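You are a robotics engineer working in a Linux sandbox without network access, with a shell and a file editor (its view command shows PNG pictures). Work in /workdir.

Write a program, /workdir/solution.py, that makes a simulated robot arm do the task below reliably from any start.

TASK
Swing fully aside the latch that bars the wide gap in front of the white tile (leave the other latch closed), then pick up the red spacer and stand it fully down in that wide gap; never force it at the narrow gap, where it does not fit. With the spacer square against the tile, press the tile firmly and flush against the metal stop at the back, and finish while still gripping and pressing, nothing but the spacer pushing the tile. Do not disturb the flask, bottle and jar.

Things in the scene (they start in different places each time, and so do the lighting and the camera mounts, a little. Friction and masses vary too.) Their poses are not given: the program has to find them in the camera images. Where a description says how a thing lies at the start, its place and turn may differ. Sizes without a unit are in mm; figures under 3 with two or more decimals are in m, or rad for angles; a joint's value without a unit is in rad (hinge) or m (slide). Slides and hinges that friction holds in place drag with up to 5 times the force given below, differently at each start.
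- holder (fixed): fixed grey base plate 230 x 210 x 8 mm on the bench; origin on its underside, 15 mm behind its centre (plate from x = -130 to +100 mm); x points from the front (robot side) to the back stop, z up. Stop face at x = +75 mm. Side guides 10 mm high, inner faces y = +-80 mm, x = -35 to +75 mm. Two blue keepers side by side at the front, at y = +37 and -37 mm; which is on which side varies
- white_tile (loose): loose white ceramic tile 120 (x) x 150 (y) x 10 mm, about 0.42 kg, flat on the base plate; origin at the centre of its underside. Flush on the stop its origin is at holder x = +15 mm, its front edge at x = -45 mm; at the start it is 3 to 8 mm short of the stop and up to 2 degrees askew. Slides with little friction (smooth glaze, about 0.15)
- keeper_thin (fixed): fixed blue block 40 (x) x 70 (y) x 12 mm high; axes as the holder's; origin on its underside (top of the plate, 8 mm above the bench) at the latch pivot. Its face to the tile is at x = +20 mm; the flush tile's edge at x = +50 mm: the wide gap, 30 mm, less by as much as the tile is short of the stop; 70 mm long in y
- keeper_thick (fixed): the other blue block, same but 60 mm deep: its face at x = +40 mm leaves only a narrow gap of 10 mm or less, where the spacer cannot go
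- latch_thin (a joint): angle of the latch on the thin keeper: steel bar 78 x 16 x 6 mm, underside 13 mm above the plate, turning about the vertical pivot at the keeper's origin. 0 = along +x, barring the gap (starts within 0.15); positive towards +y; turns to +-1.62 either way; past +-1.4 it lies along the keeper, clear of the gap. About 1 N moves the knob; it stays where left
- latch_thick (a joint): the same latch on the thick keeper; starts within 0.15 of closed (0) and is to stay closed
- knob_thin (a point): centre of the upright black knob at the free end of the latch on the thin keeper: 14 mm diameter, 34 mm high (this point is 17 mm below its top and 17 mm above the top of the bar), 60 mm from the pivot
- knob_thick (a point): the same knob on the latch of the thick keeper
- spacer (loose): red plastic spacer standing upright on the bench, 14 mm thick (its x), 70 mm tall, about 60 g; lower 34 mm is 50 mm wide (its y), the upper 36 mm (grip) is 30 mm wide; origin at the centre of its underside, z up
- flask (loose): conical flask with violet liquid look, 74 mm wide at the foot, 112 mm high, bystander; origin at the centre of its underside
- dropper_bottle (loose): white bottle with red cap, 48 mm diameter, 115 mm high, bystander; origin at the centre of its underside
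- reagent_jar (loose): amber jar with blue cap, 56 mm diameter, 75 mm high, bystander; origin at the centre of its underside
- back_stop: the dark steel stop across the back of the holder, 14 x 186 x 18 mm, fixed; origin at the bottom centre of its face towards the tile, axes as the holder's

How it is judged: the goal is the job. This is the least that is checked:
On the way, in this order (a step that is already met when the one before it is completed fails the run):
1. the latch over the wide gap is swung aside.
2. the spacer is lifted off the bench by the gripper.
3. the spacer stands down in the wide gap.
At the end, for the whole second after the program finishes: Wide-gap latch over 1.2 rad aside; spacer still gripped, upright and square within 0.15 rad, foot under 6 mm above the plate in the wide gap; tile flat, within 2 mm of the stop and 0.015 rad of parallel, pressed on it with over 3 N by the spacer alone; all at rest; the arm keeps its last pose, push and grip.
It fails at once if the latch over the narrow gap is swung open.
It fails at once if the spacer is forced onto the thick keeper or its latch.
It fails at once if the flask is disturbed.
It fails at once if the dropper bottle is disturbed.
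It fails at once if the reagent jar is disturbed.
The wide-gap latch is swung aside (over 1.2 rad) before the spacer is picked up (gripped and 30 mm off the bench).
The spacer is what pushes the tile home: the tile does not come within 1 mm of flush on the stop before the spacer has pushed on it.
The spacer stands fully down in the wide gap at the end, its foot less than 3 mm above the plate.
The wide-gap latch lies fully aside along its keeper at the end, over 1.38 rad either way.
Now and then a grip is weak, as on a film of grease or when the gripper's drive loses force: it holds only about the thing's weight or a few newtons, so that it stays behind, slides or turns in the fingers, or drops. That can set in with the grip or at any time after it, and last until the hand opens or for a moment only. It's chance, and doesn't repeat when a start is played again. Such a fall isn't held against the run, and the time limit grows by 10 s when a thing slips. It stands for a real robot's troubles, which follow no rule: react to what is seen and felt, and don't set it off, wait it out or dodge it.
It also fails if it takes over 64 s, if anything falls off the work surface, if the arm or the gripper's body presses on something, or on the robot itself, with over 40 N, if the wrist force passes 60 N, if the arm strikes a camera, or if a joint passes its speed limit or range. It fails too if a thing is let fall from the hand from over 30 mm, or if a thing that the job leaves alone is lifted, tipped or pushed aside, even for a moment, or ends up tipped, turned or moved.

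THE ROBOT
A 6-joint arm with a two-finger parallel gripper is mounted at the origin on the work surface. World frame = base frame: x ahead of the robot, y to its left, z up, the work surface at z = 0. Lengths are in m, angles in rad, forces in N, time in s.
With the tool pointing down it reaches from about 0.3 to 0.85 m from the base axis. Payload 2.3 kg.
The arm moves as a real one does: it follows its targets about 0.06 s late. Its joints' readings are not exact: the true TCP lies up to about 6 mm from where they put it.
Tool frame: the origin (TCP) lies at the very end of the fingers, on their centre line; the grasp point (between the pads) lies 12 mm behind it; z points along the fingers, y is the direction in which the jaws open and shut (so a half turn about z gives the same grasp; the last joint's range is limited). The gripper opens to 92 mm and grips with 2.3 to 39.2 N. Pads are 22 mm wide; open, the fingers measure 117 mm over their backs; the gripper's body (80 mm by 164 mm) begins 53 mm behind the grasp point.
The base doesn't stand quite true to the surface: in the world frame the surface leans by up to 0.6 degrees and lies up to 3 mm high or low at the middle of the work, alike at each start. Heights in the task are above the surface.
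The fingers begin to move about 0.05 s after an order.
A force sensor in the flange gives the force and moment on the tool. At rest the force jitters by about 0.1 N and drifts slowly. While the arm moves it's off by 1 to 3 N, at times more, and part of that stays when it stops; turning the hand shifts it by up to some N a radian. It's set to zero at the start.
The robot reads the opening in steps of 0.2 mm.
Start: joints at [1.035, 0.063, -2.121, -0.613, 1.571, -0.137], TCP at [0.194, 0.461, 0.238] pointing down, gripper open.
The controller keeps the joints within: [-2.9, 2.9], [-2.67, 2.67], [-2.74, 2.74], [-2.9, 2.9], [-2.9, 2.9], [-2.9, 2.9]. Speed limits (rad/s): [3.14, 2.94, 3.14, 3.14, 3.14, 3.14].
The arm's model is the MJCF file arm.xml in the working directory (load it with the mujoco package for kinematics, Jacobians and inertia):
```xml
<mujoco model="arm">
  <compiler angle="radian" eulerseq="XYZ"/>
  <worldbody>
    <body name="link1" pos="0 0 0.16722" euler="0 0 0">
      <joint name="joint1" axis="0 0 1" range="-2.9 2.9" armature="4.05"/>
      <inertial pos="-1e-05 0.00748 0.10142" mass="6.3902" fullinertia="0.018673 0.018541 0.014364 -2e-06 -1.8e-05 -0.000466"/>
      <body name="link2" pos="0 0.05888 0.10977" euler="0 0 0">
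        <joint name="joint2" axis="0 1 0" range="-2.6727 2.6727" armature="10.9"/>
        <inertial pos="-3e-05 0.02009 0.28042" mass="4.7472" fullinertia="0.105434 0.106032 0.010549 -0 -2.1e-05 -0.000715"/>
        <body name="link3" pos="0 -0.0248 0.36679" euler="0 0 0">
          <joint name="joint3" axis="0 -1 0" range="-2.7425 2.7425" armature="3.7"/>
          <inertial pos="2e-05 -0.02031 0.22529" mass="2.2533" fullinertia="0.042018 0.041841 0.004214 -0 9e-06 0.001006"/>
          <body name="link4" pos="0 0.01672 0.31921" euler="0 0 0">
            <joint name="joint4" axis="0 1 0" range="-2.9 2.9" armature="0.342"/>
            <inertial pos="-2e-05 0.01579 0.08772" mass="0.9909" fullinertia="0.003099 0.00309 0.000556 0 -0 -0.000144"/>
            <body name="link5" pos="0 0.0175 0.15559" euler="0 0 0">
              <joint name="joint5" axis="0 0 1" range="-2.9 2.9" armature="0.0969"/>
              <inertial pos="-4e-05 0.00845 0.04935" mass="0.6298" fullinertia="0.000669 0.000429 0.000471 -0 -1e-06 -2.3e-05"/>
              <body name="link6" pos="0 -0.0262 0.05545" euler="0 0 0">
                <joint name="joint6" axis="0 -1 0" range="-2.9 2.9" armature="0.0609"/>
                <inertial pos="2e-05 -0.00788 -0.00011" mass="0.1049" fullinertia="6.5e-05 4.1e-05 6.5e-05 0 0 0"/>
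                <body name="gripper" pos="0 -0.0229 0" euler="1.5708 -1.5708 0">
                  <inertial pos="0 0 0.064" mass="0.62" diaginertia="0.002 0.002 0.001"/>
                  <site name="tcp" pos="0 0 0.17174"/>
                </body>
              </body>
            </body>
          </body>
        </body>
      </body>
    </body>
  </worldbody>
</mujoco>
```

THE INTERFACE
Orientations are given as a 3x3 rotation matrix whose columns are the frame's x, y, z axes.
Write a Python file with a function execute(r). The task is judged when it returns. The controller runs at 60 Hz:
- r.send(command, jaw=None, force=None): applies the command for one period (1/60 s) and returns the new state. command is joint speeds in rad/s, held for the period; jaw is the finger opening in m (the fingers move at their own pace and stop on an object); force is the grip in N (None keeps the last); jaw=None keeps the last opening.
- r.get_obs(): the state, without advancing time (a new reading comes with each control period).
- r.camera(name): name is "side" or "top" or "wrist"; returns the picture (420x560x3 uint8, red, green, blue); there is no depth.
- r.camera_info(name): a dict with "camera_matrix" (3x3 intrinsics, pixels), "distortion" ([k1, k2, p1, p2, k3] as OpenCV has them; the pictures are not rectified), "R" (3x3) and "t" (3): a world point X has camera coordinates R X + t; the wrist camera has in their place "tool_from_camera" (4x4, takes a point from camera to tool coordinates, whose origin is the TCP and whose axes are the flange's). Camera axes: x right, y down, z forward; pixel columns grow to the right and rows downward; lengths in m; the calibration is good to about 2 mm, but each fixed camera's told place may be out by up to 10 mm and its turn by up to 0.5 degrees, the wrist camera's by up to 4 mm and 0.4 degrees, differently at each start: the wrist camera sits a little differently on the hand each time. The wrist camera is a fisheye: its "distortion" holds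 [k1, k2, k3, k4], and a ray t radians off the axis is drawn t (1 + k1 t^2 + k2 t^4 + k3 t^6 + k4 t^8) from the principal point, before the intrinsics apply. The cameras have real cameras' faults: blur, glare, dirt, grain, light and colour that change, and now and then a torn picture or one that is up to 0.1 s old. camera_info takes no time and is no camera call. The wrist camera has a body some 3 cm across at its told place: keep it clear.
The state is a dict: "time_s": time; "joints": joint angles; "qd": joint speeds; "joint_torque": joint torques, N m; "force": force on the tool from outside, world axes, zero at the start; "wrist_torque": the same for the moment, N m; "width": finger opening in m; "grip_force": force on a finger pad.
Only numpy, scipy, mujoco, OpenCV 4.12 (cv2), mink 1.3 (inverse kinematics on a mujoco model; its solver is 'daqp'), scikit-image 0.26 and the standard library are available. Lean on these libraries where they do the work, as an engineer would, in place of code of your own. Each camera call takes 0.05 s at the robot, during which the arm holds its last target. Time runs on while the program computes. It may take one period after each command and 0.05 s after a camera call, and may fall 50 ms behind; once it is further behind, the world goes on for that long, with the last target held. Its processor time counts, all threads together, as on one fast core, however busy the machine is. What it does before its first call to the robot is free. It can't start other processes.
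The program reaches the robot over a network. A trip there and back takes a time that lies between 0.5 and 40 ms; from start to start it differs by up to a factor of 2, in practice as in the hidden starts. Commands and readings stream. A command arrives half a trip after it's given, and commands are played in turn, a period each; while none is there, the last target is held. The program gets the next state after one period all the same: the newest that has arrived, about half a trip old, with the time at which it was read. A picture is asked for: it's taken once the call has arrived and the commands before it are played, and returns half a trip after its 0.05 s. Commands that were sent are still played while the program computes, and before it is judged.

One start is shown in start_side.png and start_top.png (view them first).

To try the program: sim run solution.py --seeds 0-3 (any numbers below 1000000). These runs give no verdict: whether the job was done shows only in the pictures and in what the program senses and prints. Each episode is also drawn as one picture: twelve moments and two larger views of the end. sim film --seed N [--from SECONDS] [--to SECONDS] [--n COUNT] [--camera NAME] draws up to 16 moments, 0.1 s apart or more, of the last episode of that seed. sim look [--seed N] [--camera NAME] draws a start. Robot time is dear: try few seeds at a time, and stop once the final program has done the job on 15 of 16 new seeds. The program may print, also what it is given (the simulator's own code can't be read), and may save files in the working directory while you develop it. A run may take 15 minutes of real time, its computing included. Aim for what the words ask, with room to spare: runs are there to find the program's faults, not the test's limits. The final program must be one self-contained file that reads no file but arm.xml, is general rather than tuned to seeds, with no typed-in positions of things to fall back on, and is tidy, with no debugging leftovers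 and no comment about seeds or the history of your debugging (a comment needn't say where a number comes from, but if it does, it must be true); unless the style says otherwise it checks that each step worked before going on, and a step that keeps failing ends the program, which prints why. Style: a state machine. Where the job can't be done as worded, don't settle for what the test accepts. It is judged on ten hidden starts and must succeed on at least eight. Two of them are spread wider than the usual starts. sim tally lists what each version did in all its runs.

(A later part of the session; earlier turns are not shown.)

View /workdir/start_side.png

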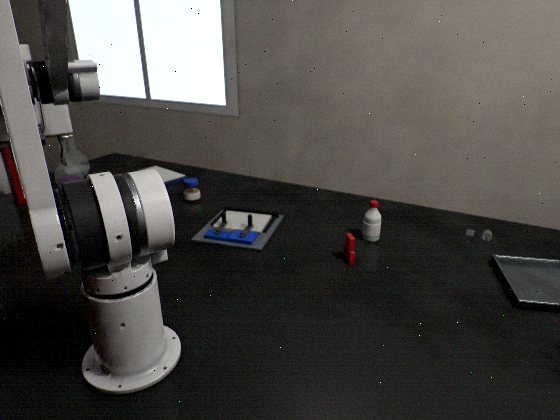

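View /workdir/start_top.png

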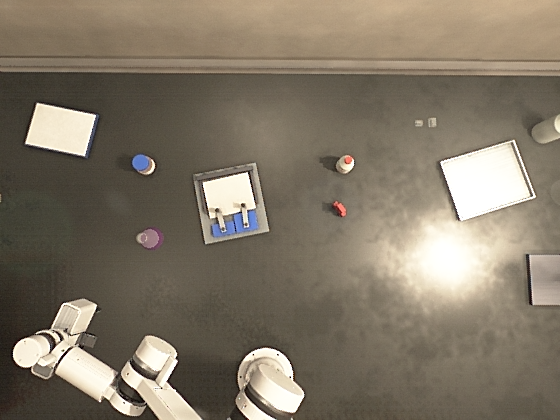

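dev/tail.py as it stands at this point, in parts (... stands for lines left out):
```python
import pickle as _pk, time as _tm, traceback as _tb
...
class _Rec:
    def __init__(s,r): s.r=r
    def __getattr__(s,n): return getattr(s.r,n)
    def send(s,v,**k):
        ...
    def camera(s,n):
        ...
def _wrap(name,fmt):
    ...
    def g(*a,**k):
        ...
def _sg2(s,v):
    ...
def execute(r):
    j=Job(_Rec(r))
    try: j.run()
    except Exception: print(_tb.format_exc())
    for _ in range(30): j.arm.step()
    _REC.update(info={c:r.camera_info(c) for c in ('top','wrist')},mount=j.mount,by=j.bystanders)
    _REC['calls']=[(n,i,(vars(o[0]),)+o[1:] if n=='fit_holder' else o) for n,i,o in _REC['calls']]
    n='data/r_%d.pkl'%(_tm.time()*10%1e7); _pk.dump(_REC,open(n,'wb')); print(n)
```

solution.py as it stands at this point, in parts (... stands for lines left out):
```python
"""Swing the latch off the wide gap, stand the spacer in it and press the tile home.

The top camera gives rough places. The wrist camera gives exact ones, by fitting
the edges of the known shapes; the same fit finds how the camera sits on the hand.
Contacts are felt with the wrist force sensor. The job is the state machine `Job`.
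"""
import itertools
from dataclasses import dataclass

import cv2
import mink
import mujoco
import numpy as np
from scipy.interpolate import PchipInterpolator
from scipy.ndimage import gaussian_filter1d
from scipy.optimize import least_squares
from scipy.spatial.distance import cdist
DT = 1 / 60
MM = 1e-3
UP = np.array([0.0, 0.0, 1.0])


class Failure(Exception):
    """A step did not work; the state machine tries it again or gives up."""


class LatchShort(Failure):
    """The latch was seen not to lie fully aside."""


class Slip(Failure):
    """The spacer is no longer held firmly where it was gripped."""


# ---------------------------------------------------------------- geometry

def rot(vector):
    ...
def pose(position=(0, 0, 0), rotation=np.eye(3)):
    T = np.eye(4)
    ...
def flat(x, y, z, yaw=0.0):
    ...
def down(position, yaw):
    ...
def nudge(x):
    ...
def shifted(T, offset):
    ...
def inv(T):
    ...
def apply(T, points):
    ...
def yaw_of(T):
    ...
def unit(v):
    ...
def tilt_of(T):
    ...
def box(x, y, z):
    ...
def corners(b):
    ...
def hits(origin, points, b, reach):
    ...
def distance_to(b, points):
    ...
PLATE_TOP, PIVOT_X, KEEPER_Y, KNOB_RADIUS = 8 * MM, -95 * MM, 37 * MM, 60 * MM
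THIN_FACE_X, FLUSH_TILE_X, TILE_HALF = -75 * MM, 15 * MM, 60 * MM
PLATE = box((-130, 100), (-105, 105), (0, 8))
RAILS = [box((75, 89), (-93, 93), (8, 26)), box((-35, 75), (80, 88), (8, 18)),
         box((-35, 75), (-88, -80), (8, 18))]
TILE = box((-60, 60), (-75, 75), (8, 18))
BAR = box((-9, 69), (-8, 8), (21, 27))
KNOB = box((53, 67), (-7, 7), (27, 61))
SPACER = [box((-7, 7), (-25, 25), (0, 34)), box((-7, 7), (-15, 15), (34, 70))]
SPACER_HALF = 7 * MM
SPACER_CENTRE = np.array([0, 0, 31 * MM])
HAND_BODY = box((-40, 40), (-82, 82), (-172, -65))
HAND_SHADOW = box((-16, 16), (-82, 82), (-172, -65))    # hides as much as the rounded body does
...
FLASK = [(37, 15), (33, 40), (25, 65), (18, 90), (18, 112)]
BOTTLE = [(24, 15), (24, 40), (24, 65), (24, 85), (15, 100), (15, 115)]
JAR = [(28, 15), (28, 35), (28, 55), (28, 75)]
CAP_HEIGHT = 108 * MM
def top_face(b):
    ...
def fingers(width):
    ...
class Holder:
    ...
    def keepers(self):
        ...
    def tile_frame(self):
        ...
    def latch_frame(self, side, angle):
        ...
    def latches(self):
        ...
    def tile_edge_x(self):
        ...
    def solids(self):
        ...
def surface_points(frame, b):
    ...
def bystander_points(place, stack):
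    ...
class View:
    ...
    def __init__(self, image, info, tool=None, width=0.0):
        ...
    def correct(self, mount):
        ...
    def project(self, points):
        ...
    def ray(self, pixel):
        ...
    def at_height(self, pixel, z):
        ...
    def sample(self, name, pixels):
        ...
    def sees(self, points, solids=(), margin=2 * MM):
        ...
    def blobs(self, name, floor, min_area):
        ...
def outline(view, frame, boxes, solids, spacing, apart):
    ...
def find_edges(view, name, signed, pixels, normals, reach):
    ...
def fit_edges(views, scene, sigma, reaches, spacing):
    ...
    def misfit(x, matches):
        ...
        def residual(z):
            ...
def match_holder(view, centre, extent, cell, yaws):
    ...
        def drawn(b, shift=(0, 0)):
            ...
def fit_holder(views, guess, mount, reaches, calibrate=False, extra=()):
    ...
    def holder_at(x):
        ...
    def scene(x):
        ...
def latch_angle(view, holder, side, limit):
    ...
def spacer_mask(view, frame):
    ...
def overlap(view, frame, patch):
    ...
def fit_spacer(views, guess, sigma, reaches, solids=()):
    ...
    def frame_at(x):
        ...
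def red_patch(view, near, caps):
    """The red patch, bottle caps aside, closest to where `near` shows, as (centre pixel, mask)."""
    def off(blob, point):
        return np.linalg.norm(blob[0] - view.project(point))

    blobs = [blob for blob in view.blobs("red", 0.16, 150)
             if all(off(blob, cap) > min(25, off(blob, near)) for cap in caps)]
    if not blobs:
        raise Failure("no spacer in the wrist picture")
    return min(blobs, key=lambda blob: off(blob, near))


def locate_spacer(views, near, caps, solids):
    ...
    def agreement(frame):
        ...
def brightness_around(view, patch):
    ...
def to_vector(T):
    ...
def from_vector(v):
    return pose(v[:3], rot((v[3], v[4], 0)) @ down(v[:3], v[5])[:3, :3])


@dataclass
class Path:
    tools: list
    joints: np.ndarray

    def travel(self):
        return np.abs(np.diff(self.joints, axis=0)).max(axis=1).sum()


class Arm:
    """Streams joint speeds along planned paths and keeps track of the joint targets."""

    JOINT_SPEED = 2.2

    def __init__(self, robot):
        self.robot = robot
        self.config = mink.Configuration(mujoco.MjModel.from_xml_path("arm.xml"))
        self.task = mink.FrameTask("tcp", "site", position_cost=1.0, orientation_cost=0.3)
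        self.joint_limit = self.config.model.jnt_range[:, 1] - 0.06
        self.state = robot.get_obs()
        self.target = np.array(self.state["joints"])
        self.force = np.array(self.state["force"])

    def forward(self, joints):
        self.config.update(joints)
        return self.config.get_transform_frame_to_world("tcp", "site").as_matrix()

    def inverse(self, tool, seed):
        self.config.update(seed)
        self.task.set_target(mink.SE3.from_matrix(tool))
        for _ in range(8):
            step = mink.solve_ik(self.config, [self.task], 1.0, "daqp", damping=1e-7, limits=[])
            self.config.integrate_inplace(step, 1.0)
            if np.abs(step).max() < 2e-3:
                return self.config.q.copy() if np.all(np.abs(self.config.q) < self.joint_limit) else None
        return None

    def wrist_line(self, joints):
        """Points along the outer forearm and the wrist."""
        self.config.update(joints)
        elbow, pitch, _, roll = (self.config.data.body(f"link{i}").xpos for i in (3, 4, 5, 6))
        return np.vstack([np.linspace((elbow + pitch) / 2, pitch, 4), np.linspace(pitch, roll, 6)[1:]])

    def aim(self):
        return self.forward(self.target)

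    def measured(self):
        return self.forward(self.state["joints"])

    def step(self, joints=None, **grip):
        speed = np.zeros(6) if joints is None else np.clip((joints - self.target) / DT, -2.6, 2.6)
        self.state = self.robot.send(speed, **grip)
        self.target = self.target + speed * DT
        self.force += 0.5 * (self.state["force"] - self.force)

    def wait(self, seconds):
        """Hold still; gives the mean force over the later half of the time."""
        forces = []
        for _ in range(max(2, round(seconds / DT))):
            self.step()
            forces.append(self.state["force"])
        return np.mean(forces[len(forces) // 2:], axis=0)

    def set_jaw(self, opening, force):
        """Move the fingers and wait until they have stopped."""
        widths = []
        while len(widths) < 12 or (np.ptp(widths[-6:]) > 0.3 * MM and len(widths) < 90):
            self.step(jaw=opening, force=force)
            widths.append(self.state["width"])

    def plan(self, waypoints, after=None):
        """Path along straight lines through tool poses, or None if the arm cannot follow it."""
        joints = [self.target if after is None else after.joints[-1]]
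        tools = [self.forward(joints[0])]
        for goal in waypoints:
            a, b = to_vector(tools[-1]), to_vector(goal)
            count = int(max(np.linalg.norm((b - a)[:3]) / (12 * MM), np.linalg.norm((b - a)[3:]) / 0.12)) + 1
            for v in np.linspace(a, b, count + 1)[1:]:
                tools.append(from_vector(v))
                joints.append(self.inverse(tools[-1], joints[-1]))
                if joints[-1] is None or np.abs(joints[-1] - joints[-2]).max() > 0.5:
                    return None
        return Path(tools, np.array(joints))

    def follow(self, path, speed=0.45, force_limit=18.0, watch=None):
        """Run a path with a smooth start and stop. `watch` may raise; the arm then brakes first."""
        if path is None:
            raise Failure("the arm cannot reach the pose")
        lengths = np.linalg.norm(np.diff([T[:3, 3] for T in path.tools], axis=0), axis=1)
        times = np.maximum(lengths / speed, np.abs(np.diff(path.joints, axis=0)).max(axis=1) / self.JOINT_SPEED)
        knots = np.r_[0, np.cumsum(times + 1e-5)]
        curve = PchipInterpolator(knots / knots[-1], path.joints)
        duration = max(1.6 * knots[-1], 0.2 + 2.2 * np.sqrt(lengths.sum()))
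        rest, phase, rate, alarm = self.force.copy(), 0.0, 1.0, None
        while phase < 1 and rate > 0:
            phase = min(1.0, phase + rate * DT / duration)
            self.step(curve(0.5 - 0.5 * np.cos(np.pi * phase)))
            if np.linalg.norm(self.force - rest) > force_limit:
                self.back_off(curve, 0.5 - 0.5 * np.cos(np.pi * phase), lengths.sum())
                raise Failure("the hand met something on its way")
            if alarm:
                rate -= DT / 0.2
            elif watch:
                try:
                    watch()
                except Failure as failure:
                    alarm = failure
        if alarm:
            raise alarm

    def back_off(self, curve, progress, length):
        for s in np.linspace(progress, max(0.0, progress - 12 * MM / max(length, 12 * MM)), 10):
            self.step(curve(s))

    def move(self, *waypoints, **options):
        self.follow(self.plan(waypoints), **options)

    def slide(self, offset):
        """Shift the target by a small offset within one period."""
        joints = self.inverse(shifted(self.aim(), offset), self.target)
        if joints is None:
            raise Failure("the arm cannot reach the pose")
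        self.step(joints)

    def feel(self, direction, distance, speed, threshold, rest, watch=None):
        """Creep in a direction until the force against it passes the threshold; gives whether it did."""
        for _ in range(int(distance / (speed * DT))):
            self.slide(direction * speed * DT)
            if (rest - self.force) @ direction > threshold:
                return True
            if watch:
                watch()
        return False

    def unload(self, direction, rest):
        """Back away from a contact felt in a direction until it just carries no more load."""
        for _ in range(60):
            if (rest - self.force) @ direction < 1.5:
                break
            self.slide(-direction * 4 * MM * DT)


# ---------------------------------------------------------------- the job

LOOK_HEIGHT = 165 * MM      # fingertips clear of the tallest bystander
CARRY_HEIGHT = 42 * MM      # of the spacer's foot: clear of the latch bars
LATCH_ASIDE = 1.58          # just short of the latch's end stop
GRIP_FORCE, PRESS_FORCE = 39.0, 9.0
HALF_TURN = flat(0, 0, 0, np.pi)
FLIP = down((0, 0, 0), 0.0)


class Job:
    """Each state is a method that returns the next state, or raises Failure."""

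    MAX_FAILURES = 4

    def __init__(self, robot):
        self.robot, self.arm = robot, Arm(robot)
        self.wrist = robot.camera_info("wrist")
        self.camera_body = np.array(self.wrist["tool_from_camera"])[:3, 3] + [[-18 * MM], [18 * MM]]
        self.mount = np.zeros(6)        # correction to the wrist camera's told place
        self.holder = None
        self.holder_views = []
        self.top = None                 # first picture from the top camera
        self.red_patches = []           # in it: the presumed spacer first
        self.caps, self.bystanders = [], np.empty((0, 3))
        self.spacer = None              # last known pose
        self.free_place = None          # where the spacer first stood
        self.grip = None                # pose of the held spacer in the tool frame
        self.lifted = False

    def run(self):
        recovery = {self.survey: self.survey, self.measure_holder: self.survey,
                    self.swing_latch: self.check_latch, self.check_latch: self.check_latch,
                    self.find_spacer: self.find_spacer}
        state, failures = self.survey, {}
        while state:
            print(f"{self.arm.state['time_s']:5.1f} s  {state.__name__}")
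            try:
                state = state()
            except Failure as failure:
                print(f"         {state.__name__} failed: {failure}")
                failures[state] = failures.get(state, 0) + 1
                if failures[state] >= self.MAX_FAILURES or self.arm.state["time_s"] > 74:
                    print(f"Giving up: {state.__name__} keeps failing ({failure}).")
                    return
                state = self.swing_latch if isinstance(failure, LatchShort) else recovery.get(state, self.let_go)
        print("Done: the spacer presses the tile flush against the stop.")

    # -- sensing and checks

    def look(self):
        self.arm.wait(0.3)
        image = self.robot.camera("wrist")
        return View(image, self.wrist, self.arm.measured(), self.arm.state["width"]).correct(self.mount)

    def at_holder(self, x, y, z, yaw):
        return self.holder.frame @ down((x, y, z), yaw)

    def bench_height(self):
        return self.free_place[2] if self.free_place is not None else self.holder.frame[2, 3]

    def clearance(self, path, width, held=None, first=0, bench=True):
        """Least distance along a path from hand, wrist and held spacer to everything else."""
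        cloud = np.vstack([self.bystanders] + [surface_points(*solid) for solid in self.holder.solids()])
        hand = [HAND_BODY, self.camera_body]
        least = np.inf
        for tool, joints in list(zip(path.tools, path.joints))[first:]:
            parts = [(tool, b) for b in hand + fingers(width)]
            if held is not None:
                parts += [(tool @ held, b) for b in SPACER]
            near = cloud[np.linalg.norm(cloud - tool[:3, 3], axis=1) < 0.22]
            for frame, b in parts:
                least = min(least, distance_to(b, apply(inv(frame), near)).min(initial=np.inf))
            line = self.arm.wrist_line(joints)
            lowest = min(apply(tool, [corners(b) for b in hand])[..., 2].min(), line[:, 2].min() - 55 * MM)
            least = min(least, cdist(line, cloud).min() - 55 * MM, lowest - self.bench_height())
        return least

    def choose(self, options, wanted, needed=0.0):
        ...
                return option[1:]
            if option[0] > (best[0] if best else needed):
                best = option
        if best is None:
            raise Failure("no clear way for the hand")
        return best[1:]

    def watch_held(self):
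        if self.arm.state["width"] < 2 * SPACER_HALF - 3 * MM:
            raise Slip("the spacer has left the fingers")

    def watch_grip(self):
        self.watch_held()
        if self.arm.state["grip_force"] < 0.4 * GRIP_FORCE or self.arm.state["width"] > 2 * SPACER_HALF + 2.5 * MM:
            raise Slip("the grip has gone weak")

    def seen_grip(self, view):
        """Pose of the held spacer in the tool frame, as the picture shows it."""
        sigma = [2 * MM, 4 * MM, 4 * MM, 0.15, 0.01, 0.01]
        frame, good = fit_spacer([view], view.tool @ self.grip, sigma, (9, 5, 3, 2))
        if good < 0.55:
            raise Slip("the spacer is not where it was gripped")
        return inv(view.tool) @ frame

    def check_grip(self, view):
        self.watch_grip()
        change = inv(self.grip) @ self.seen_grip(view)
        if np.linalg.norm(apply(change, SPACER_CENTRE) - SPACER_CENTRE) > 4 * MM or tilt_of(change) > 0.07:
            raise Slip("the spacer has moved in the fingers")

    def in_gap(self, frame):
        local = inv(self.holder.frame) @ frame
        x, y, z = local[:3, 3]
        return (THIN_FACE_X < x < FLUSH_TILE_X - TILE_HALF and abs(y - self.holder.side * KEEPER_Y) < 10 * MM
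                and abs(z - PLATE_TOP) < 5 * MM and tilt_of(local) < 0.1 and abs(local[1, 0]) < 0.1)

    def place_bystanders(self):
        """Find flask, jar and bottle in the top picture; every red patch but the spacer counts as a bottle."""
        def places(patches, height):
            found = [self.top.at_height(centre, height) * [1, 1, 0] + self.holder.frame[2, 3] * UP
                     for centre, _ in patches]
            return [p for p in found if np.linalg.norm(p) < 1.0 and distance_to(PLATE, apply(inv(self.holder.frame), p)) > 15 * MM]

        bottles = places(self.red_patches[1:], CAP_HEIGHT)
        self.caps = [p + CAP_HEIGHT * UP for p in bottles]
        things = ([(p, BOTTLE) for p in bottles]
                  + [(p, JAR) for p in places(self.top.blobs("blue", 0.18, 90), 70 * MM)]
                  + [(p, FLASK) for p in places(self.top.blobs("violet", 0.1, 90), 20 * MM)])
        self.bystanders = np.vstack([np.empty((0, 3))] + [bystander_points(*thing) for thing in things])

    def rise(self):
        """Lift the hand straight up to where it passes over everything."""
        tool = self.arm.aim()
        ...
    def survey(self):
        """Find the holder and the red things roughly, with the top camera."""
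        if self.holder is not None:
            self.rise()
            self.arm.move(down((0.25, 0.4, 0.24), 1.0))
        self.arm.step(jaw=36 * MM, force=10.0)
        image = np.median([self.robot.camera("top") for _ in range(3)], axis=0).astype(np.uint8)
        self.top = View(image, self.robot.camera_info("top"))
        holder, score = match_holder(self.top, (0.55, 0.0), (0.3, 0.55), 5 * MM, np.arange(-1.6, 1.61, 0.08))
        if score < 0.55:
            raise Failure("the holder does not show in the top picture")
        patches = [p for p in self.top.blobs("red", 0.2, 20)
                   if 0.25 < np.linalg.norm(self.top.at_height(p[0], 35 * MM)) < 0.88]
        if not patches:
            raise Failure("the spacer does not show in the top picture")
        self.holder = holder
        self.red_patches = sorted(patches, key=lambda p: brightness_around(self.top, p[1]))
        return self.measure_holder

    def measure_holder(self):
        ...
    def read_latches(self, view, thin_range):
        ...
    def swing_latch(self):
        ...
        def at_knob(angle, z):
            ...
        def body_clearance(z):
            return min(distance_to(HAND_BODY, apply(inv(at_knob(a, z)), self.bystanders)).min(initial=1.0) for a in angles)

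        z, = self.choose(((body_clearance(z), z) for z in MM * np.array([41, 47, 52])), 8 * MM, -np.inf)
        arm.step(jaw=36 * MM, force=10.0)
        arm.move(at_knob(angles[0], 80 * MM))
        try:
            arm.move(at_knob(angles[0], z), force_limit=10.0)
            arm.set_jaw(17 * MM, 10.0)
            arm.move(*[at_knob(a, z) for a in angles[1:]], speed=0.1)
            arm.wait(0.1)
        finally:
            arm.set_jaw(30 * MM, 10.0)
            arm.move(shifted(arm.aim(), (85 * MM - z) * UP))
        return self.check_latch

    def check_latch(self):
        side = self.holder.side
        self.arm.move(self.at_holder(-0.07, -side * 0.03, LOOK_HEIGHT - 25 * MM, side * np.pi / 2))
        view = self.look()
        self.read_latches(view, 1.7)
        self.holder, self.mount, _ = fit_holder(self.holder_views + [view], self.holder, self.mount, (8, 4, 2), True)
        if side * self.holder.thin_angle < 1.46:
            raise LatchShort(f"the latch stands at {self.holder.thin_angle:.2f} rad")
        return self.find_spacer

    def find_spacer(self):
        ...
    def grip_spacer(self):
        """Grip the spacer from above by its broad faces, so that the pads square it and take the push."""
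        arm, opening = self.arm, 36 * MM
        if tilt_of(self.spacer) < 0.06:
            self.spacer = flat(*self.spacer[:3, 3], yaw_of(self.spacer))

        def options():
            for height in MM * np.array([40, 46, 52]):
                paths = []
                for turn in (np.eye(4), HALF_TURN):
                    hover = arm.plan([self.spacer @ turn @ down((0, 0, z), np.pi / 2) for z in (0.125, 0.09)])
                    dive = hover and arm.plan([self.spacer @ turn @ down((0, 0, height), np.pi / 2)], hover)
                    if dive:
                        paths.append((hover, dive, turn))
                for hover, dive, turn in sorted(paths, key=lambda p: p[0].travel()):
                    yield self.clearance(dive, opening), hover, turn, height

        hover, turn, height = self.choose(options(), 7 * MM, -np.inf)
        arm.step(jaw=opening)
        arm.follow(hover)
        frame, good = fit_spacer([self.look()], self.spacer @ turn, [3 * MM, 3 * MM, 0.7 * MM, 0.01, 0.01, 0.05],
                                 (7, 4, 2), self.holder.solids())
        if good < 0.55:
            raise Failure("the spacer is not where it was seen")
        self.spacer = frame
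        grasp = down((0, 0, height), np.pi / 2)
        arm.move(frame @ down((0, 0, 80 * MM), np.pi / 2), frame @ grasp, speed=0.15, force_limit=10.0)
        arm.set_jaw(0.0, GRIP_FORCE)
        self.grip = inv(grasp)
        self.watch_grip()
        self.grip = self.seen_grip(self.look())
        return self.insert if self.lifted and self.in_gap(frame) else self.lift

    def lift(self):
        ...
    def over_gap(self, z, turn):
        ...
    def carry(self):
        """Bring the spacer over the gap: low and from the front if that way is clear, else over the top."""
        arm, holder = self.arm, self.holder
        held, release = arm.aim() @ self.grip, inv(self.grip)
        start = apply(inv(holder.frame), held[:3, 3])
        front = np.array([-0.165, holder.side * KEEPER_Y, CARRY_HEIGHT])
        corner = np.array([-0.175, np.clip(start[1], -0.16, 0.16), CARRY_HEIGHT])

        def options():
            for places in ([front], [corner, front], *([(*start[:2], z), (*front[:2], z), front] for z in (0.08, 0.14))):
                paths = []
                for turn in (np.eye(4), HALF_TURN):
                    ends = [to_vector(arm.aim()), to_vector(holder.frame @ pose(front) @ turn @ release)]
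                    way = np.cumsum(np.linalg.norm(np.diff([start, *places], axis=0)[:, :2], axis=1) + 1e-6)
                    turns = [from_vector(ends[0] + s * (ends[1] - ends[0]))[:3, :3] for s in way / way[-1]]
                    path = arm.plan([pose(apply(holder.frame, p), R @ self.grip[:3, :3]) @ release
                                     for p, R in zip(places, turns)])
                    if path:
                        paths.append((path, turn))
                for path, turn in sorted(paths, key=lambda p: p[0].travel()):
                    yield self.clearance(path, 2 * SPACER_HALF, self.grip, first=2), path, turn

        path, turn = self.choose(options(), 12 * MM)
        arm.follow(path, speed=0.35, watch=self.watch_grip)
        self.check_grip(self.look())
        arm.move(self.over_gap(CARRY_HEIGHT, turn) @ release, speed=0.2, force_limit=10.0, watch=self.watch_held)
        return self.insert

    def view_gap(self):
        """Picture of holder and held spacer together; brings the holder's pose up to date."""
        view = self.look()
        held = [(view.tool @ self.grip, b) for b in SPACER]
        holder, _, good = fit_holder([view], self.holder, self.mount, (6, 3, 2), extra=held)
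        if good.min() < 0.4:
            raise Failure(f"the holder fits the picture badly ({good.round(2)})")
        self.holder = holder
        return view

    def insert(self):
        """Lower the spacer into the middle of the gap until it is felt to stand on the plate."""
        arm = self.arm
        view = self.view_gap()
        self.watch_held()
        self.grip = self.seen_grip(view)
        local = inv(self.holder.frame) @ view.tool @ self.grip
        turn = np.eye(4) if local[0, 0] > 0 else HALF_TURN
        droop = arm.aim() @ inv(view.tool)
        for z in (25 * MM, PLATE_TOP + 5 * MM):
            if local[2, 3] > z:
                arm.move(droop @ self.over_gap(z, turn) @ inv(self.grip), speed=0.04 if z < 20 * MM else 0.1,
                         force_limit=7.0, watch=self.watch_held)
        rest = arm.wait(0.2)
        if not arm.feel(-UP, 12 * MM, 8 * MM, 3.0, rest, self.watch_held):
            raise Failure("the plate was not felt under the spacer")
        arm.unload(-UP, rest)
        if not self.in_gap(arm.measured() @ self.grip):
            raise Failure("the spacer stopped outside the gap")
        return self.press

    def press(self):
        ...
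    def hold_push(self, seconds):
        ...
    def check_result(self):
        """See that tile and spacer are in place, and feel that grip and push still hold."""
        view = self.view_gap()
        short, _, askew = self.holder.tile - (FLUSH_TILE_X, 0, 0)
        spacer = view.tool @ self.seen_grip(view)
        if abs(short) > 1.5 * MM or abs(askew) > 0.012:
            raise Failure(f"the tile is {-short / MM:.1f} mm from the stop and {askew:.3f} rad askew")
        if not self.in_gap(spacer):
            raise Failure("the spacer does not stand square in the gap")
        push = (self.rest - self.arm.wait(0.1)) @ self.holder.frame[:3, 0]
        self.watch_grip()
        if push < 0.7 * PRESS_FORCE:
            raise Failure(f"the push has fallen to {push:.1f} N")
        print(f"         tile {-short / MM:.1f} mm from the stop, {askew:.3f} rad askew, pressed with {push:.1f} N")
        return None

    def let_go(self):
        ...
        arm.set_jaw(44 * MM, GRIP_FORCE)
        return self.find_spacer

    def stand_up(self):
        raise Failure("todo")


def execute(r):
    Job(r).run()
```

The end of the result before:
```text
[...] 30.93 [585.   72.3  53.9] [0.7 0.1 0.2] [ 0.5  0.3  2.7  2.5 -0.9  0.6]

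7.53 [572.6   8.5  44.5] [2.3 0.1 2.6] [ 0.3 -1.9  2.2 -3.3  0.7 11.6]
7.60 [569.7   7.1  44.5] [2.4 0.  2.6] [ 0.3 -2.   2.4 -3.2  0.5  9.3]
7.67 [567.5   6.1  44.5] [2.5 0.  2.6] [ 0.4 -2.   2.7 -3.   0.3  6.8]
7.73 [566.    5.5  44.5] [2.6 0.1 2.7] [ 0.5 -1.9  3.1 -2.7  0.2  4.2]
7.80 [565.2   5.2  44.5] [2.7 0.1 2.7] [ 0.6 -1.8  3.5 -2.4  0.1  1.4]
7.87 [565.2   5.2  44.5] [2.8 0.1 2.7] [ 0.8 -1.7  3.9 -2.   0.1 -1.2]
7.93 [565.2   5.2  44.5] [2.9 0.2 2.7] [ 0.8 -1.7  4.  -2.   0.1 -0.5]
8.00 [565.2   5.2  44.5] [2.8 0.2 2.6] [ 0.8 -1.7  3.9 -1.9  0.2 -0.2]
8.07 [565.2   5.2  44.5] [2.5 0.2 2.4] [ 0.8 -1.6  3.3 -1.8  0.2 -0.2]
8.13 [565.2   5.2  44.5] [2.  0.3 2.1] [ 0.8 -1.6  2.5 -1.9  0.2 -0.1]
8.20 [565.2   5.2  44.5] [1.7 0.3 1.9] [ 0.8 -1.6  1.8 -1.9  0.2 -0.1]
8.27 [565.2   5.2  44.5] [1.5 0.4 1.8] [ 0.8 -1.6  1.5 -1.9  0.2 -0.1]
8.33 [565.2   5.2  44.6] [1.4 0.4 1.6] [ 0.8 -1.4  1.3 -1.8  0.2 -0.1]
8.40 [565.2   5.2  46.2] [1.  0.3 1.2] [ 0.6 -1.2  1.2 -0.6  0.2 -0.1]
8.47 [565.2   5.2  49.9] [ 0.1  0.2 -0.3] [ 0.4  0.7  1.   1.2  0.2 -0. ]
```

```bash
cd /workdir; cat > dev/edit1.py <<'E'
def sub(f,pairs):
    p=open(f).read()
    for a,b in pairs:
        if isinstance(a,tuple):
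            i=p.index(a[0]); j=p.index(a[1],i); p=p[:i]+b+p[j:]
        else:
            assert a in p,a; p=p.replace(a,b)
    open(f,'w').write(p)
E
cat > /tmp/e.py <<'E'
exec(open('dev/edit1.py').read())
sub('solution.py',[
('''    def clearance(self, path, width, held=None, first=0, bench=True):''','''    def clearance(self, path, width, held=None, first=0):'''),
(('''        recovery = {''','''    # -- sensing'''),'''        recovery = {self.survey: self.survey, self.measure_holder: self.survey,
                    self.swing_latch: self.check_latch, self.check_latch: self.swing_latch,
                    self.press: self.ease_off, self.check_result: self.ease_off}
        state, failures, time_limit = self.survey, Counter(), TIME_LIMIT
        while state:
            print(f"{self.arm.state['time_s']:5.1f} s  {state.__name__}")
            try:
                state = state()
            except Failure as failure:
                print(f"         failed: {failure}")
                failures[state] += 1
                if isinstance(failure, Slip):
                    time_limit = TIME_LIMIT + SLIP_ALLOWANCE
                if failures[state] >= self.MAX_FAILURES or self.arm.state["time_s"] > time_limit - 8:
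                    print(f"Giving up, out of tries or time: {state.__name__} failed because {failure}.")
                    return
                state = recovery.get(state, self.let_go)
        print("Done: the spacer presses the tile flush against the stop.")

'''),
('''class LatchShort(Failure):
    """The latch was seen not to lie fully aside."""


''',''),
("raise LatchShort(","raise Failure("),
("import itertools\n","import itertools\nfrom collections import Counter\n"),
('''HALF_TURN = flat(0, 0, 0, np.pi)
FLIP = down((0, 0, 0), 0.0)
''','''TIME_LIMIT, SLIP_ALLOWANCE = 64.0, 10.0
HALF_TURN = flat(0, 0, 0, np.pi)
'''),
('''        self.lifted = False
''','''        self.grip_width = 0.0
        self.grip_look = None           # how the spacer showed in the wrist picture when gripped
        self.lifted = False
        self.rest = None                # force reading with the spacer hanging free in the gap
        self.start = self.arm.aim()
'''),
("self.arm.move(down((0.25, 0.4, 0.24), 1.0))","self.arm.move(self.start)"),
(('''    def watch_held''','''    def in_gap'''),'''    def watch_held(self):
        if self.arm.state["width"] < self.grip_width - 3 * MM:
            raise Slip("the spacer has left the fingers")

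    def watch_grip(self):
        self.watch_held()
        if self.arm.state["grip_force"] < 0.4 * GRIP_FORCE or self.arm.state["width"] > self.grip_width + 2.5 * MM:
            raise Slip("the grip has gone weak")

    def watch_carry(self):
        """A weak grip is only acted on where there is free bench to set the spacer down."""
        if self.off_holder(self.arm.measured() @ self.grip):
            self.watch_grip()
        else:
            self.watch_held()

    def off_holder(self, spacer):
        foot = apply(inv(self.holder.frame) @ spacer, np.linspace((0, -0.025, 0), (0, 0.025, 0), 5))
        return distance_to(PLATE, foot * [1, 1, 0]).min() > 10 * MM

    def close_on(self, spacer, width):
        self.arm.set_jaw(0.0, GRIP_FORCE)
        self.grip, self.grip_width = inv(self.arm.measured()) @ spacer, width
        self.grip[:3, 3] -= apply(self.grip, (0, 0, 50 * MM)) * [0, 1, 0]     # the pads centre it
        self.watch_grip()

    def held_outline(self, view):
        """Where the corners of the held spacer show in the wrist picture."""
        sigma = [2 * MM, 3 * MM, 3 * MM, 0.04, 0.01, 0.01]
        frame, good = fit_spacer([view], view.tool @ self.grip, sigma, (9, 5, 3, 2))
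        if good < 0.4:
            raise Slip("the spacer is not where it was gripped")
        return view.project(apply(frame, np.vstack([corners(b) for b in SPACER])))

    def check_grip(self, view):
        self.watch_grip()
        moved = np.linalg.norm(self.held_outline(view) - self.grip_look, axis=1).max()
        if moved > 5:
            raise Slip(f"the spacer has moved in the fingers, by {moved:.0f} pixels")

'''),
('''            arm.move(*[at_knob(a, z) for a in angles[1:]], speed=0.1)
            arm.wait(0.1)
''','''            arm.move(*[at_knob(a, z) for a in angles[1:]], speed=0.1)
            # The arm gives under the latch's drag: make up what it is short, or meet the end stop.
            onward = -holder.frame[:3, 0]
            dragging = arm.wait(0.15)
            short = (at_knob(angles[-1], z) - arm.measured())[:3, 3] @ onward
            arm.feel(onward, short + 1.5 * MM, 10 * MM, 4.0, dragging)
            arm.wait(0.15)
'''),
(('''        frame, good = fit_spacer([self.look()], self.spacer @ turn''','''    def lift'''),'''        sigma = [3 * MM, 3 * MM, 0.5 * MM, 0.002, 0.002, 0.05]
        frame, good = fit_spacer([self.look()], self.spacer @ turn, sigma, (7, 4, 2), self.holder.solids())
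        if good < 0.5:
            raise Failure("the spacer is not where it was seen")
        self.spacer = frame
        arm.move(*[frame @ down((0, 0, z), np.pi / 2) for z in (80 * MM, height)], speed=0.1, force_limit=10.0)
        arm.wait(0.1)
        self.close_on(frame, 2 * SPACER_HALF)
        self.grip_look = self.held_outline(self.look(settle=0.1))
        return self.insert if self.lifted and self.in_gap(frame) else self.lift

'''),
('''    def look(self):
        self.arm.wait(0.3)''','''    def look(self, settle=0.35):
        self.arm.wait(settle)'''),
('''                    if path:
                        paths.append((path, turn))
''','''                    direct = len(places) == 1
                    if path and (not direct or all(self.off_holder(T @ self.grip) for T in path.tools)):
                        paths.append((path, turn))
'''),
("arm.follow(path, speed=0.35, watch=self.watch_grip)","arm.follow(path, speed=0.35, watch=self.watch_carry)"),
(('''        view = self.view_gap()
        self.watch_held()''','''def execute'''),'''        self.check_grip(self.view_gap())
        local = inv(self.holder.frame) @ arm.measured() @ self.grip
        turn = np.eye(4) if local[0, 0] > 0 else HALF_TURN
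        if local[2, 3] > 27 * MM:
            arm.move(self.over_gap(27 * MM, turn) @ inv(self.grip), force_limit=7.0, watch=self.watch_held)
            arm.wait(0.15)
        arm.move(self.over_gap(PLATE_TOP + 6 * MM, turn) @ inv(self.grip), speed=0.03, force_limit=7.0,
                 watch=self.watch_held)
        self.rest = arm.wait(0.3)
        if not arm.feel(-UP, 12 * MM, 8 * MM, 2.5, self.rest, self.watch_grip):
            raise Failure("the plate was not felt under the spacer")
        if not self.in_gap(arm.measured() @ self.grip):
            raise Failure("the spacer stopped short of the bottom of the gap")
        arm.unload(-UP, self.rest, 0.5 * MM)
        return self.press

    def contact(self):
        """Force on the spacer against the push, and upwards."""
        force = self.arm.force - self.rest
        return -force @ self.holder.frame[:3, 0], force[2]

    def press(self):
        """Push the tile to the stop; settle on a firm push with the foot lightly on the plate."""
        arm, ahead = self.arm, self.holder.frame[:3, 0]
        face = apply(inv(self.holder.frame), (arm.measured() @ self.grip)[:3, 3])[0] + SPACER_HALF
        way = FLUSH_TILE_X - TILE_HALF - face
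        if not (arm.feel(ahead, way - 2.5 * MM, 10 * MM, 4.0, self.rest, self.watch_grip)
                or arm.feel(ahead, 8 * MM, 4 * MM, 4.0, self.rest, self.watch_grip)):
            raise Failure("the stop was not felt")
        steady = 0
        for _ in range(round(3.0 / DT)):
            push, load = self.contact()
            forward = np.clip(0.6 * (np.clip(push, PRESS_FORCE, PRESS_FORCE + 4) - push), -2, 2)
            upward = np.clip(0.8 * (load - np.clip(load, 1.2, 3.0)), -1.5, 1.5)
            arm.slide((forward * ahead + upward * UP) * MM * DT)
            self.watch_grip()
            steady = steady + 1 if max(abs(forward), abs(upward)) < 0.3 else 0
            if steady * DT > 0.3:
                break
        return self.check_result

    def check_result(self):
        """See that tile and spacer are in place, and feel that grip and push still hold."""
        self.check_grip(self.view_gap(settle=0.1))
        beyond, _, askew = self.holder.tile - (FLUSH_TILE_X, 0, 0)
        if abs(beyond) > 1.6 * MM or abs(askew) > 0.013:
            raise Failure(f"the tile is {-beyond / MM:.1f} mm from the stop and {askew:.3f} rad askew")
        self.arm.wait(0.1)
        self.watch_grip()
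        push, load = self.contact()
        if push - 0.6 * max(load, 0) < 5:
            raise Failure(f"the push is only {push:.1f} N, with {load:.1f} N on the foot")
        print(f"         tile {-beyond / MM:.1f} mm from the stop, {askew:.3f} rad askew; "
              f"push {push:.1f} N, {load:.1f} N on the foot")
        return None

    def ease_off(self):
        """Take the push off the tile, so that the spacer stands free when the hand opens."""
        x = (inv(self.holder.frame) @ self.arm.measured() @ self.grip)[0, 3]
        back = np.clip(x - (FLUSH_TILE_X - TILE_HALF - SPACER_HALF - 4 * MM), 0, 12 * MM)
        self.arm.move(shifted(self.arm.aim(), -back * self.holder.frame[:3, 0]))
        return self.let_go

    def set_down(self, speed):
        """Lower the held spacer until it is felt to touch, or must have touched, and open the hand."""
        arm = self.arm
        self.spacer, self.grip = arm.measured() @ self.grip, None
        if arm.state["width"] > 5 * MM:
            lowest = apply(self.spacer, [corners(b) for b in SPACER])[..., 2].min()
            support = self.holder.frame[2, 3] + PLATE_TOP if self.in_gap(self.spacer) else self.bench_height()
            rest = arm.force.copy()
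            if arm.feel(-UP, lowest - support + 4 * MM, speed, 3.0, rest):
                arm.unload(-UP, rest, 0.0)
        arm.set_jaw(self.grip_width + 24 * MM, GRIP_FORCE)

    def let_go(self):
        """After a slip or a failed step: set down whatever is held, and look afresh."""
        if self.grip is not None:
            self.set_down(25 * MM)
        return self.find_spacer

    def stand_up(self):
        """Take a fallen spacer with a leaning hand, turn it upright and set it on free bench."""
        arm, spacer = self.arm, self.spacer
        on_face = abs(spacer[2, 0]) > abs(spacer[2, 1])
        across, along = spacer[:3, 1 if on_face else 0], spacer[:3, 2]
        normal = np.cross(across, along)
        normal *= np.sign(normal[2])
        width = 30 * MM if on_face else 2 * SPACER_HALF
        opening, margin = width + 24 * MM, 8 * MM
        centre = apply(spacer, SPACER_CENTRE)
        places = [self.free_place, apply(self.holder.frame, (-0.2, 0, 0))]
        if distance_to(PLATE, apply(inv(self.holder.frame), centre) * [1, 1, 0]) > 45 * MM:
            places.insert(0, np.r_[centre[:2], self.bench_height()])

        def options():
            for place, lean, sign in itertools.product(places, np.radians([45, 30, 18, 58]), (1, -1)):
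                z = -np.cos(lean) * normal - np.sin(lean) * along
                depth = max(-5 * MM, 11 * MM * np.sin(lean) - SPACER_HALF) if on_face else -5 * MM
                grasp = pose(apply(spacer, (0, 0, 50 * MM)) + depth * normal,
                             np.c_[np.cross(sign * across, z), sign * across, z])
                reach = arm.plan([shifted(grasp, h * UP) for h in (70 * MM, margin)])
                reach_room = self.clearance(reach, opening) if reach else 0.0
                if reach_room <= 0:
                    continue
                held, lifted = inv(grasp) @ spacer, shifted(grasp, 70 * MM * UP)
                stands = [flat(*place, heading) @ inv(held) for heading in np.arange(8) * np.pi / 4]
                for stand in sorted(stands, key=lambda T: -np.trace(T[:3, :3].T @ grasp[:3, :3]))[:5]:
                    way = [lifted, shifted(stand, 45 * MM * UP), shifted(stand, margin * UP)]
                    turn = arm.plan(way, reach)
                    if turn:
                        yield min(reach_room, self.clearance(turn, width, held, first=4)), reach, way

        reach, way = self.choose(options(), 5 * MM)
        arm.step(jaw=opening)
        arm.follow(reach, speed=0.25, force_limit=14.0)
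        rest = arm.wait(0.25)
        if arm.feel(-UP, margin + (5 * MM if on_face else 0), 12 * MM, 3.0, rest):
            arm.unload(-UP, rest, MM)
        self.close_on(spacer, width)
        arm.move(*way, speed=0.25, watch=self.watch_held)
        arm.wait(0.2)
        self.set_down(12 * MM)
        arm.move(arm.aim() @ pose((0, 0, -40 * MM)))
        return self.find_spacer


'''),
('''    def view_gap(self):''','''    def view_gap(self, settle=0.35):'''),
('''        view = self.look()
        held = [''','''        view = self.look(settle)
        held = ['''),
(('''    def unload''','''# ---------------------------------------------------------------- the job'''),'''    def unload(self, direction, rest, gap):
        """Back away from a contact felt in a direction until it carries no load, and by a gap more."""
        for _ in range(60):
            if (rest - self.force) @ direction < 1.5:
                break
            self.slide(-direction * 4 * MM * DT)
        for _ in range(6):
            self.slide(-direction * gap / 6)


'''),
])
E
python /tmp/e.py; python - <<'E'
p=open('/workdir/dev/tail.py').read()
i=p.index('_sg=Job'); j=p.index('def execute')
p=p[:i]+'''_sg=Job.held_outline
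def _sg2(s,v):
    g=_sg(s,v)
    if s.grip_look is not None: print('            . moved px %.1f'%np.linalg.norm(g-s.grip_look,axis=1).max())
    return g
Job.held_outline=_sg2
'''+p[j:]
p=p.replace("    for _ in range(30): j.arm.step()\n","    for _ in range(60): j.arm.step()\n    if j.rest is not None: print('after 1 s',np.round(j.contact(),1),j.arm.state['width'],j.arm.state['grip_force'])\n")
open('/workdir/dev/tail.py','w').write(p)
E
cat solution.py dev/tail.py > dev/run.py; sim run dev/run.py --seeds 2-6
```

```bash
cd /workdir; mkdir -p looks; for s in $(seq 10 45); do f=$(sim look --seed $s --camera top | awk '{print $2}'); mv $f looks/$s.png; done; ls looks | wc -l
```

```text
seed 2: ran (30.87 s, 0.69 s of it while the program computed)
  peaks (forces smoothed over 0.04 s; joint_speed as a share of its limit): {'wrist_N': 8.62, 'joint_speed': 0.68}
  printed:
      0.0 s  survey
      0.0 s  measure_holder
                . fit_holder [617.37  46.33   3.22] s-1 tile[10.34 -0.04 30.11] m[0. 0. 0. 0. 0. 0.] [0.99 1.   1.  ] lat 0.00 0.00
                . fit_holder [618.99  48.81   2.5 ] s-1 tile[10.46 -0.12 31.61] m[ 1.56 -1.66 -0.55  3.37 -2.23 -0.87] [0.88 0.98 1.  ] lat 0.00 0.00
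      4.6 s  swing_latch
      9.9 s  check_latch
                . fit_holder [619.04  48.73   2.37] s-1 tile[10.51 -0.15 31.76] m[ 1.92 -2.21 -0.67  1.53 -3.05 -1.22] [0.86 0.98 1.  ] lat -1.60 0.04
     11.3 s  find_spacer
                . fit_spacer [ 543.6  -421.06    5.19] tilt 0.013 good 1.00
                . locate_spacer [ 543.6  -421.06    5.19] yaw 2.69 tilt 0.01 q 0.94
     15.0 s  grip_spacer
                . fit_spacer [ 543.36 -420.36    5.1 ] tilt 0.001 good 1.00
                . fit_spacer [ 543.59 -420.32    4.4 ] tilt 0.023 good 1.00
     17.7 s  lift
                . fit_spacer [ 543.61 -420.13   46.63] tilt 0.020 good 1.00
                . moved px 0.4
     18.8 s  carry
                . fit_spacer [450.99  67.55  42.72] tilt 0.022 good 1.00
                . moved px 0.6
     22.6 s  insert
                . fit_holder [618.68  48.36   1.82] s-1 tile[10.55 -0.07 31.12] m[ 1.92 -2.21 -0.67  1.53 -3.05 -1.22] [0.85 1.   1.  ] lat -1.60 0.04
                . fit_spacer [548.79  33.41  44.51] tilt 0.019 good 0.92
                . moved px 0.6
     25.8 s  press
     28.3 s  check_result
                . fit_holder [618.57  48.26   1.8 ] s-1 tile[14.74 -0.31  0.05] m[ 1.92 -2.21 -0.67  1.53 -3.05 -1.22] [0.74 1.   1.  ] lat -1.60 0.04
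                . fit_spacer [557.91  30.19  10.97] tilt 0.017 good 0.71
                . moved px 0.8
             tile 0.3 mm from the stop, 0.000 rad askew; push 8.9 N, 2.4 N on the foot
    Done: the spacer presses the tile flush against the stop.
    after 1 s [8.9 2.3] 0.013816 38.947890400886536
    data/r_2142916.pkl
seed 3: ran (29.42 s, 0.66 s of it while the program computed)
  peaks (forces smoothed over 0.04 s; joint_speed as a share of its limit): {'wrist_N': 8.74, 'joint_speed': 0.68}
  printed:
      0.0 s  survey
      0.0 s  measure_holder
                . fit_holder [626.4  -43.02   5.28] s-1 tile[  9.69   0.91 -14.65] m[0. 0. 0. 0. 0. 0.] [0.98 1.   1.  ] lat 0.00 0.00
                . fit_holder [628.98 -43.03   4.96] s-1 tile[  9.98   0.76 -15.37] m[2.41 0.9  0.27 2.03 0.84 0.05] [0.95 0.99 1.  ] lat 0.00 0.00
      4.9 s  swing_latch
     10.3 s  check_latch
                . fit_holder [629.04 -42.9    5.03] s-1 tile[ 10.08   0.77 -14.71] m[1.45 0.74 0.21 2.02 3.86 1.4 ] [0.91 0.97 0.99] lat -1.59 -0.09
     11.6 s  find_spacer
                . fit_spacer [ 572.83 -249.57    6.01] tilt 0.004 good 0.98
                . locate_spacer [ 572.83 -249.57    6.01] yaw 0.65 tilt 0.00 q 0.95
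     14.7 s  grip_spacer
                . fit_spacer [ 572.75 -249.75    6.06] tilt 0.000 good 0.99
                . fit_spacer [ 573.44 -249.94    8.05] tilt 0.022 good 0.96
     17.3 s  lift
                . fit_spacer [ 572.61 -248.97   49.04] tilt 0.008 good 0.90
                . moved px 1.0
     18.4 s  carry
                . fit_spacer [466.92 -90.38  46.84] tilt 0.018 good 0.96
                . moved px 2.0
     21.1 s  insert
                . fit_holder [628.31 -43.45   4.51] s-1 tile[ 10.24   0.83 -17.25] m[1.45 0.74 0.21 2.02 3.86 1.4 ] [0.96 0.99 1.  ] lat -1.59 -0.09
                . fit_spacer [569.18 -84.05  48.9 ] tilt 0.014 good 1.00
                . moved px 1.7
     24.3 s  press
     26.9 s  check_result
                . fit_holder [628.2  -43.37   4.28] s-1 tile[14.54  1.67  0.42] m[1.45 0.74 0.21 2.02 3.86 1.4 ] [0.9 1.  1. ] lat -1.59 -0.09
                . fit_spacer [578.55 -83.47  11.72] tilt 0.022 good 0.98
                . moved px 2.7
             tile 0.5 mm from the stop, 0.000 rad askew; push 9.0 N, 2.6 N on the foot
    Done: the spacer presses the tile flush against the stop.
    after 1 s [8.9 2.4] 0.013816 39.0074622631073
    data/r_2142925.pkl
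seed 4: ran (29.55 s, 0.78 s of it while the program computed)
  peaks (forces smoothed over 0.04 s; joint_speed as a share of its limit): {'wrist_N': 9.04, 'joint_speed': 0.68}
  printed:
      0.0 s  survey
      0.0 s  measure_holder
                . fit_holder [657.1   55.86   0.1 ] s-1 tile[10.59  1.35 33.35] m[0. 0. 0. 0. 0. 0.] [0.99 1.   1.  ] lat 0.00 0.00
                . fit_holder [659.14  54.54  -0.36] s-1 tile[11.01  1.43 33.05] m[2.25 1.01 0.3  1.56 0.9  0.05] [0.94 0.98 1.  ] lat 0.00 0.00
      4.6 s  swing_latch
      9.9 s  check_latch
                . fit_holder [659.12  54.61  -0.41] s-1 tile[10.96  1.42 33.13] m[1.85 1.29 0.48 2.57 2.   0.39] [0.92 0.97 1.  ] lat -1.60 -0.08
     11.3 s  find_spacer
                . fit_spacer [ 545.51 -251.85    2.81] tilt 0.016 good 1.00
                . locate_spacer [ 545.51 -251.85    2.81] yaw 0.65 tilt 0.02 q 0.97
     14.6 s  grip_spacer
                . fit_spacer [ 546.12 -251.65    2.61] tilt 0.001 good 0.94
                . fit_spacer [ 545.39 -250.83    1.83] tilt 0.020 good 1.00
     17.4 s  lift
                . fit_spacer [ 545.15 -250.65   43.36] tilt 0.017 good 0.97
                . moved px 1.1
     18.5 s  carry
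                . fit_spacer [491.59  74.11  40.95] tilt 0.016 good 0.96
                . moved px 0.9
     21.5 s  insert
                . fit_holder [658.25  54.07  -0.53] s-1 tile[10.89  1.63 32.5 ] m[1.85 1.29 0.48 2.57 2.   0.39] [1. 1. 1.] lat -1.60 -0.08
                . fit_spacer [589.52  39.12  42.99] tilt 0.016 good 0.96
                . moved px 1.2
     24.6 s  press
     26.9 s  check_result
                . fit_holder [658.24  53.94  -0.89] s-1 tile[14.62  1.48 -0.68] m[1.85 1.29 0.48 2.57 2.   0.39] [0.7  0.98 1.  ] lat -1.60 -0.08
                . fit_spacer [597.75  36.51   9.41] tilt 0.010 good 0.75
                . moved px 1.6
             tile 0.4 mm from the stop, -0.001 rad askew; push 8.8 N, 2.7 N on the foot
    Done: the spacer presses the tile flush against the stop.
    after 1 s [8.9 2.7] 0.013816 39.025792479515076
    data/r_2142913.pkl
seed 5: ran (30.19 s, 0.76 s of it while the program computed)
  peaks (forces smoothed over 0.04 s; joint_speed as a share of its limit): {'wrist_N': 9.84, 'joint_speed': 0.68}
  printed:
      0.0 s  survey
      0.0 s  measure_holder
                . fit_holder [603.41 180.73   1.51] s1 tile[11.63  1.39 -8.13] m[0. 0. 0. 0. 0. 0.] [0.96 1.   0.99] lat 0.00 0.00
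                . fit_holder [603.84 177.92   1.05] s1 tile[12.06  1.31 -8.75] m[ 1.16  2.91  0.89  0.87 -0.25  0.06] [0.92 1.   0.99] lat 0.00 0.00
      4.3 s  swing_latch
      9.5 s  check_latch
                . fit_holder [603.78 177.87   0.95] s1 tile[11.99  1.32 -8.83] m[ 1.13  3.09  1.04  1.53 -0.49  1.77] [0.86 0.98 0.99] lat 1.60 -0.08
     10.9 s  find_spacer
                . fit_spacer [ 464.62 -217.11    4.39] tilt 0.008 good 1.00
                . locate_spacer [ 464.62 -217.11    4.39] yaw 1.65 tilt 0.01 q 0.98
     14.4 s  grip_spacer
                . fit_spacer [ 464.9  -216.88    4.26] tilt 0.000 good 1.00
                . fit_spacer [ 464.94 -216.62    6.29] tilt 0.018 good 0.98
     17.2 s  lift
                . fit_spacer [ 463.6  -216.37   46.85] tilt 0.011 good 1.00
                . moved px 0.8
     18.2 s  carry
                . fit_spacer [447.43 243.88  43.41] tilt 0.029 good 0.98
                . moved px 1.2
     21.8 s  insert
                . fit_holder [603.69 178.4    0.66] s1 tile[11.75  2.09 -4.76] m[ 1.13  3.09  1.04  1.53 -0.49  1.77] [0.92 1.   1.  ] lat 1.60 -0.08
                . fit_spacer [550.07 223.36  41.57] tilt 0.025 good 0.95
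                . moved px 2.0
     25.1 s  press
     27.6 s  check_result
                . fit_holder [603.9  178.26   1.19] s1 tile[13.65  2.73 -5.99] m[ 1.13  3.09  1.04  1.53 -0.49  1.77] [0.95 0.95 1.  ] lat 1.60 -0.08
                . fit_spacer [558.56 223.04   8.62] tilt 0.026 good 1.00
                . moved px 1.6
             tile 1.4 mm from the stop, -0.006 rad askew; push 9.4 N, 3.6 N on the foot
    Done: the spacer presses the tile flush against the stop.
    after 1 s [9.4 3.8] 0.013816 39.072697162628174
    data/r_2142917.pkl
seed 6: ran (42.58 s, 0.72 s of it while the program computed)
  peaks (forces smoothed over 0.04 s; joint_speed as a share of its limit): {'wrist_N': 35.18, 'joint_speed': 0.68}
  printed:
      0.0 s  survey
      0.0 s  measure_holder
                . fit_holder [605.08 -93.83   6.67] s1 tile[ 11.58   1.05 -30.27] m[0. 0. 0. 0. 0. 0.] [0.9  0.99 0.99] lat 0.00 0.00
                . fit_holder [606.85 -93.95   6.38] s1 tile[ 11.74   1.   -31.3 ] m[1.49 0.79 0.23 2.69 0.99 0.28] [0.83 1.   1.  ] lat 0.00 0.00
      5.0 s  swing_latch
     10.1 s  check_latch
                . fit_holder [606.81 -93.99   6.25] s1 tile[ 11.68   0.97 -30.88] m[1.36 0.82 0.37 2.9  1.08 2.34] [0.81 0.98 1.  ] lat 1.60 0.00
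     11.5 s  find_spacer
                . fit_spacer [ 399.6  -180.46    8.07] tilt 0.036 good 0.97
                . locate_spacer [ 399.6  -180.46    8.07] yaw 0.65 tilt 0.04 q 0.90
     14.6 s  grip_spacer
                . fit_spacer [ 401.05 -178.5     8.03] tilt 0.001 good 0.90
                . fit_spacer [ 401.24 -177.88    9.31] tilt 0.010 good 0.88
     17.4 s  lift
                . fit_spacer [ 399.85 -177.07   48.68] tilt 0.008 good 0.98
                . moved px 1.7
     18.4 s  carry
                . fit_spacer [447.41 -40.26  47.76] tilt 0.008 good 0.98
                . moved px 1.5
     20.9 s  insert
                . fit_holder [607.44 -93.33   7.21] s1 tile[ 10.59   1.16 -29.48] m[1.36 0.82 0.37 2.9  1.08 2.34] [0.89 1.   1.  ] lat 1.60 0.00
                . fit_spacer [549.96 -51.51  46.9 ] tilt 0.017 good 0.98
                . moved px 2.4
     24.1 s  press
     26.6 s  check_result
                . fit_holder [607.6  -93.45   7.27] s1 tile[12.94  1.32 -6.4 ] m[1.36 0.82 0.37 2.9  1.08 2.34] [0.93 1.   1.  ] lat 1.60 0.00
                . fit_spacer [558.98 -51.66  14.6 ] tilt 0.025 good 0.96
                . moved px 2.3
             failed: the tile is 2.1 mm from the stop and -0.006 rad askew
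     26.7 s  ease_off
     27.1 s  let_go
     28.9 s  find_spacer
                . fit_spacer [557.43 -50.64  12.86] tilt 0.015 good 0.92
                . fit_spacer [572.75 -85.74  37.39] tilt 1.378 good 0.13
                . fit_spacer [559.06 -28.44  60.8 ] tilt 1.677 good 0.50
                . locate_spacer [557.43 -50.64  12.86] yaw -0.10 tilt 0.01 q 0.83
     32.2 s  grip_spacer
                . fit_spacer [556.5  -50.39  12.76] tilt 0.000 good 0.91
                . fit_spacer [557.15 -51.54  13.24] tilt 0.017 good 0.88
                . moved px 3.4
     35.0 s  insert
                . fit_holder [607.59 -93.33   7.52] s1 tile[12.97  1.45 -0.33] m[1.36 0.82 0.37 2.9  1.08 2.34] [0.88 0.98 1.  ] lat 1.60 0.00
                . fit_spacer [557.47 -51.39  13.18] tilt 0.008 good 0.90
                . moved px 0.8
     37.9 s  press
     40.0 s  check_result
                . fit_holder [607.43 -93.42   6.63] s1 tile[13.71  1.13 -1.83] m[1.36 0.82 0.37 2.9  1.08 2.34] [0.91 1.   1.  ] lat 1.60 0.00
                . fit_spacer [558.89 -52.48  12.82] tilt 0.028 good 0.90
                . moved px 0.5
             tile 1.3 mm from the stop, -0.002 rad askew; push 8.8 N, 3.1 N on the foot
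    Done: the spacer presses the tile flush against the stop.
    after 1 s [8.8 3. ] 0.013816 38.86997580528259
    data/r_2143135.pkl
seed 2 drawn, picture: /workdir/pics/film_10_2.png
seed 3 drawn, picture: /workdir/pics/film_10_3.png
seed 4 drawn, picture: /workdir/pics/film_10_4.png
seed 5 drawn, picture: /workdir/pics/film_10_5.png
seed 6 drawn, picture: /workdir/pics/film_10_6.png
5 run
```

```text
36
```

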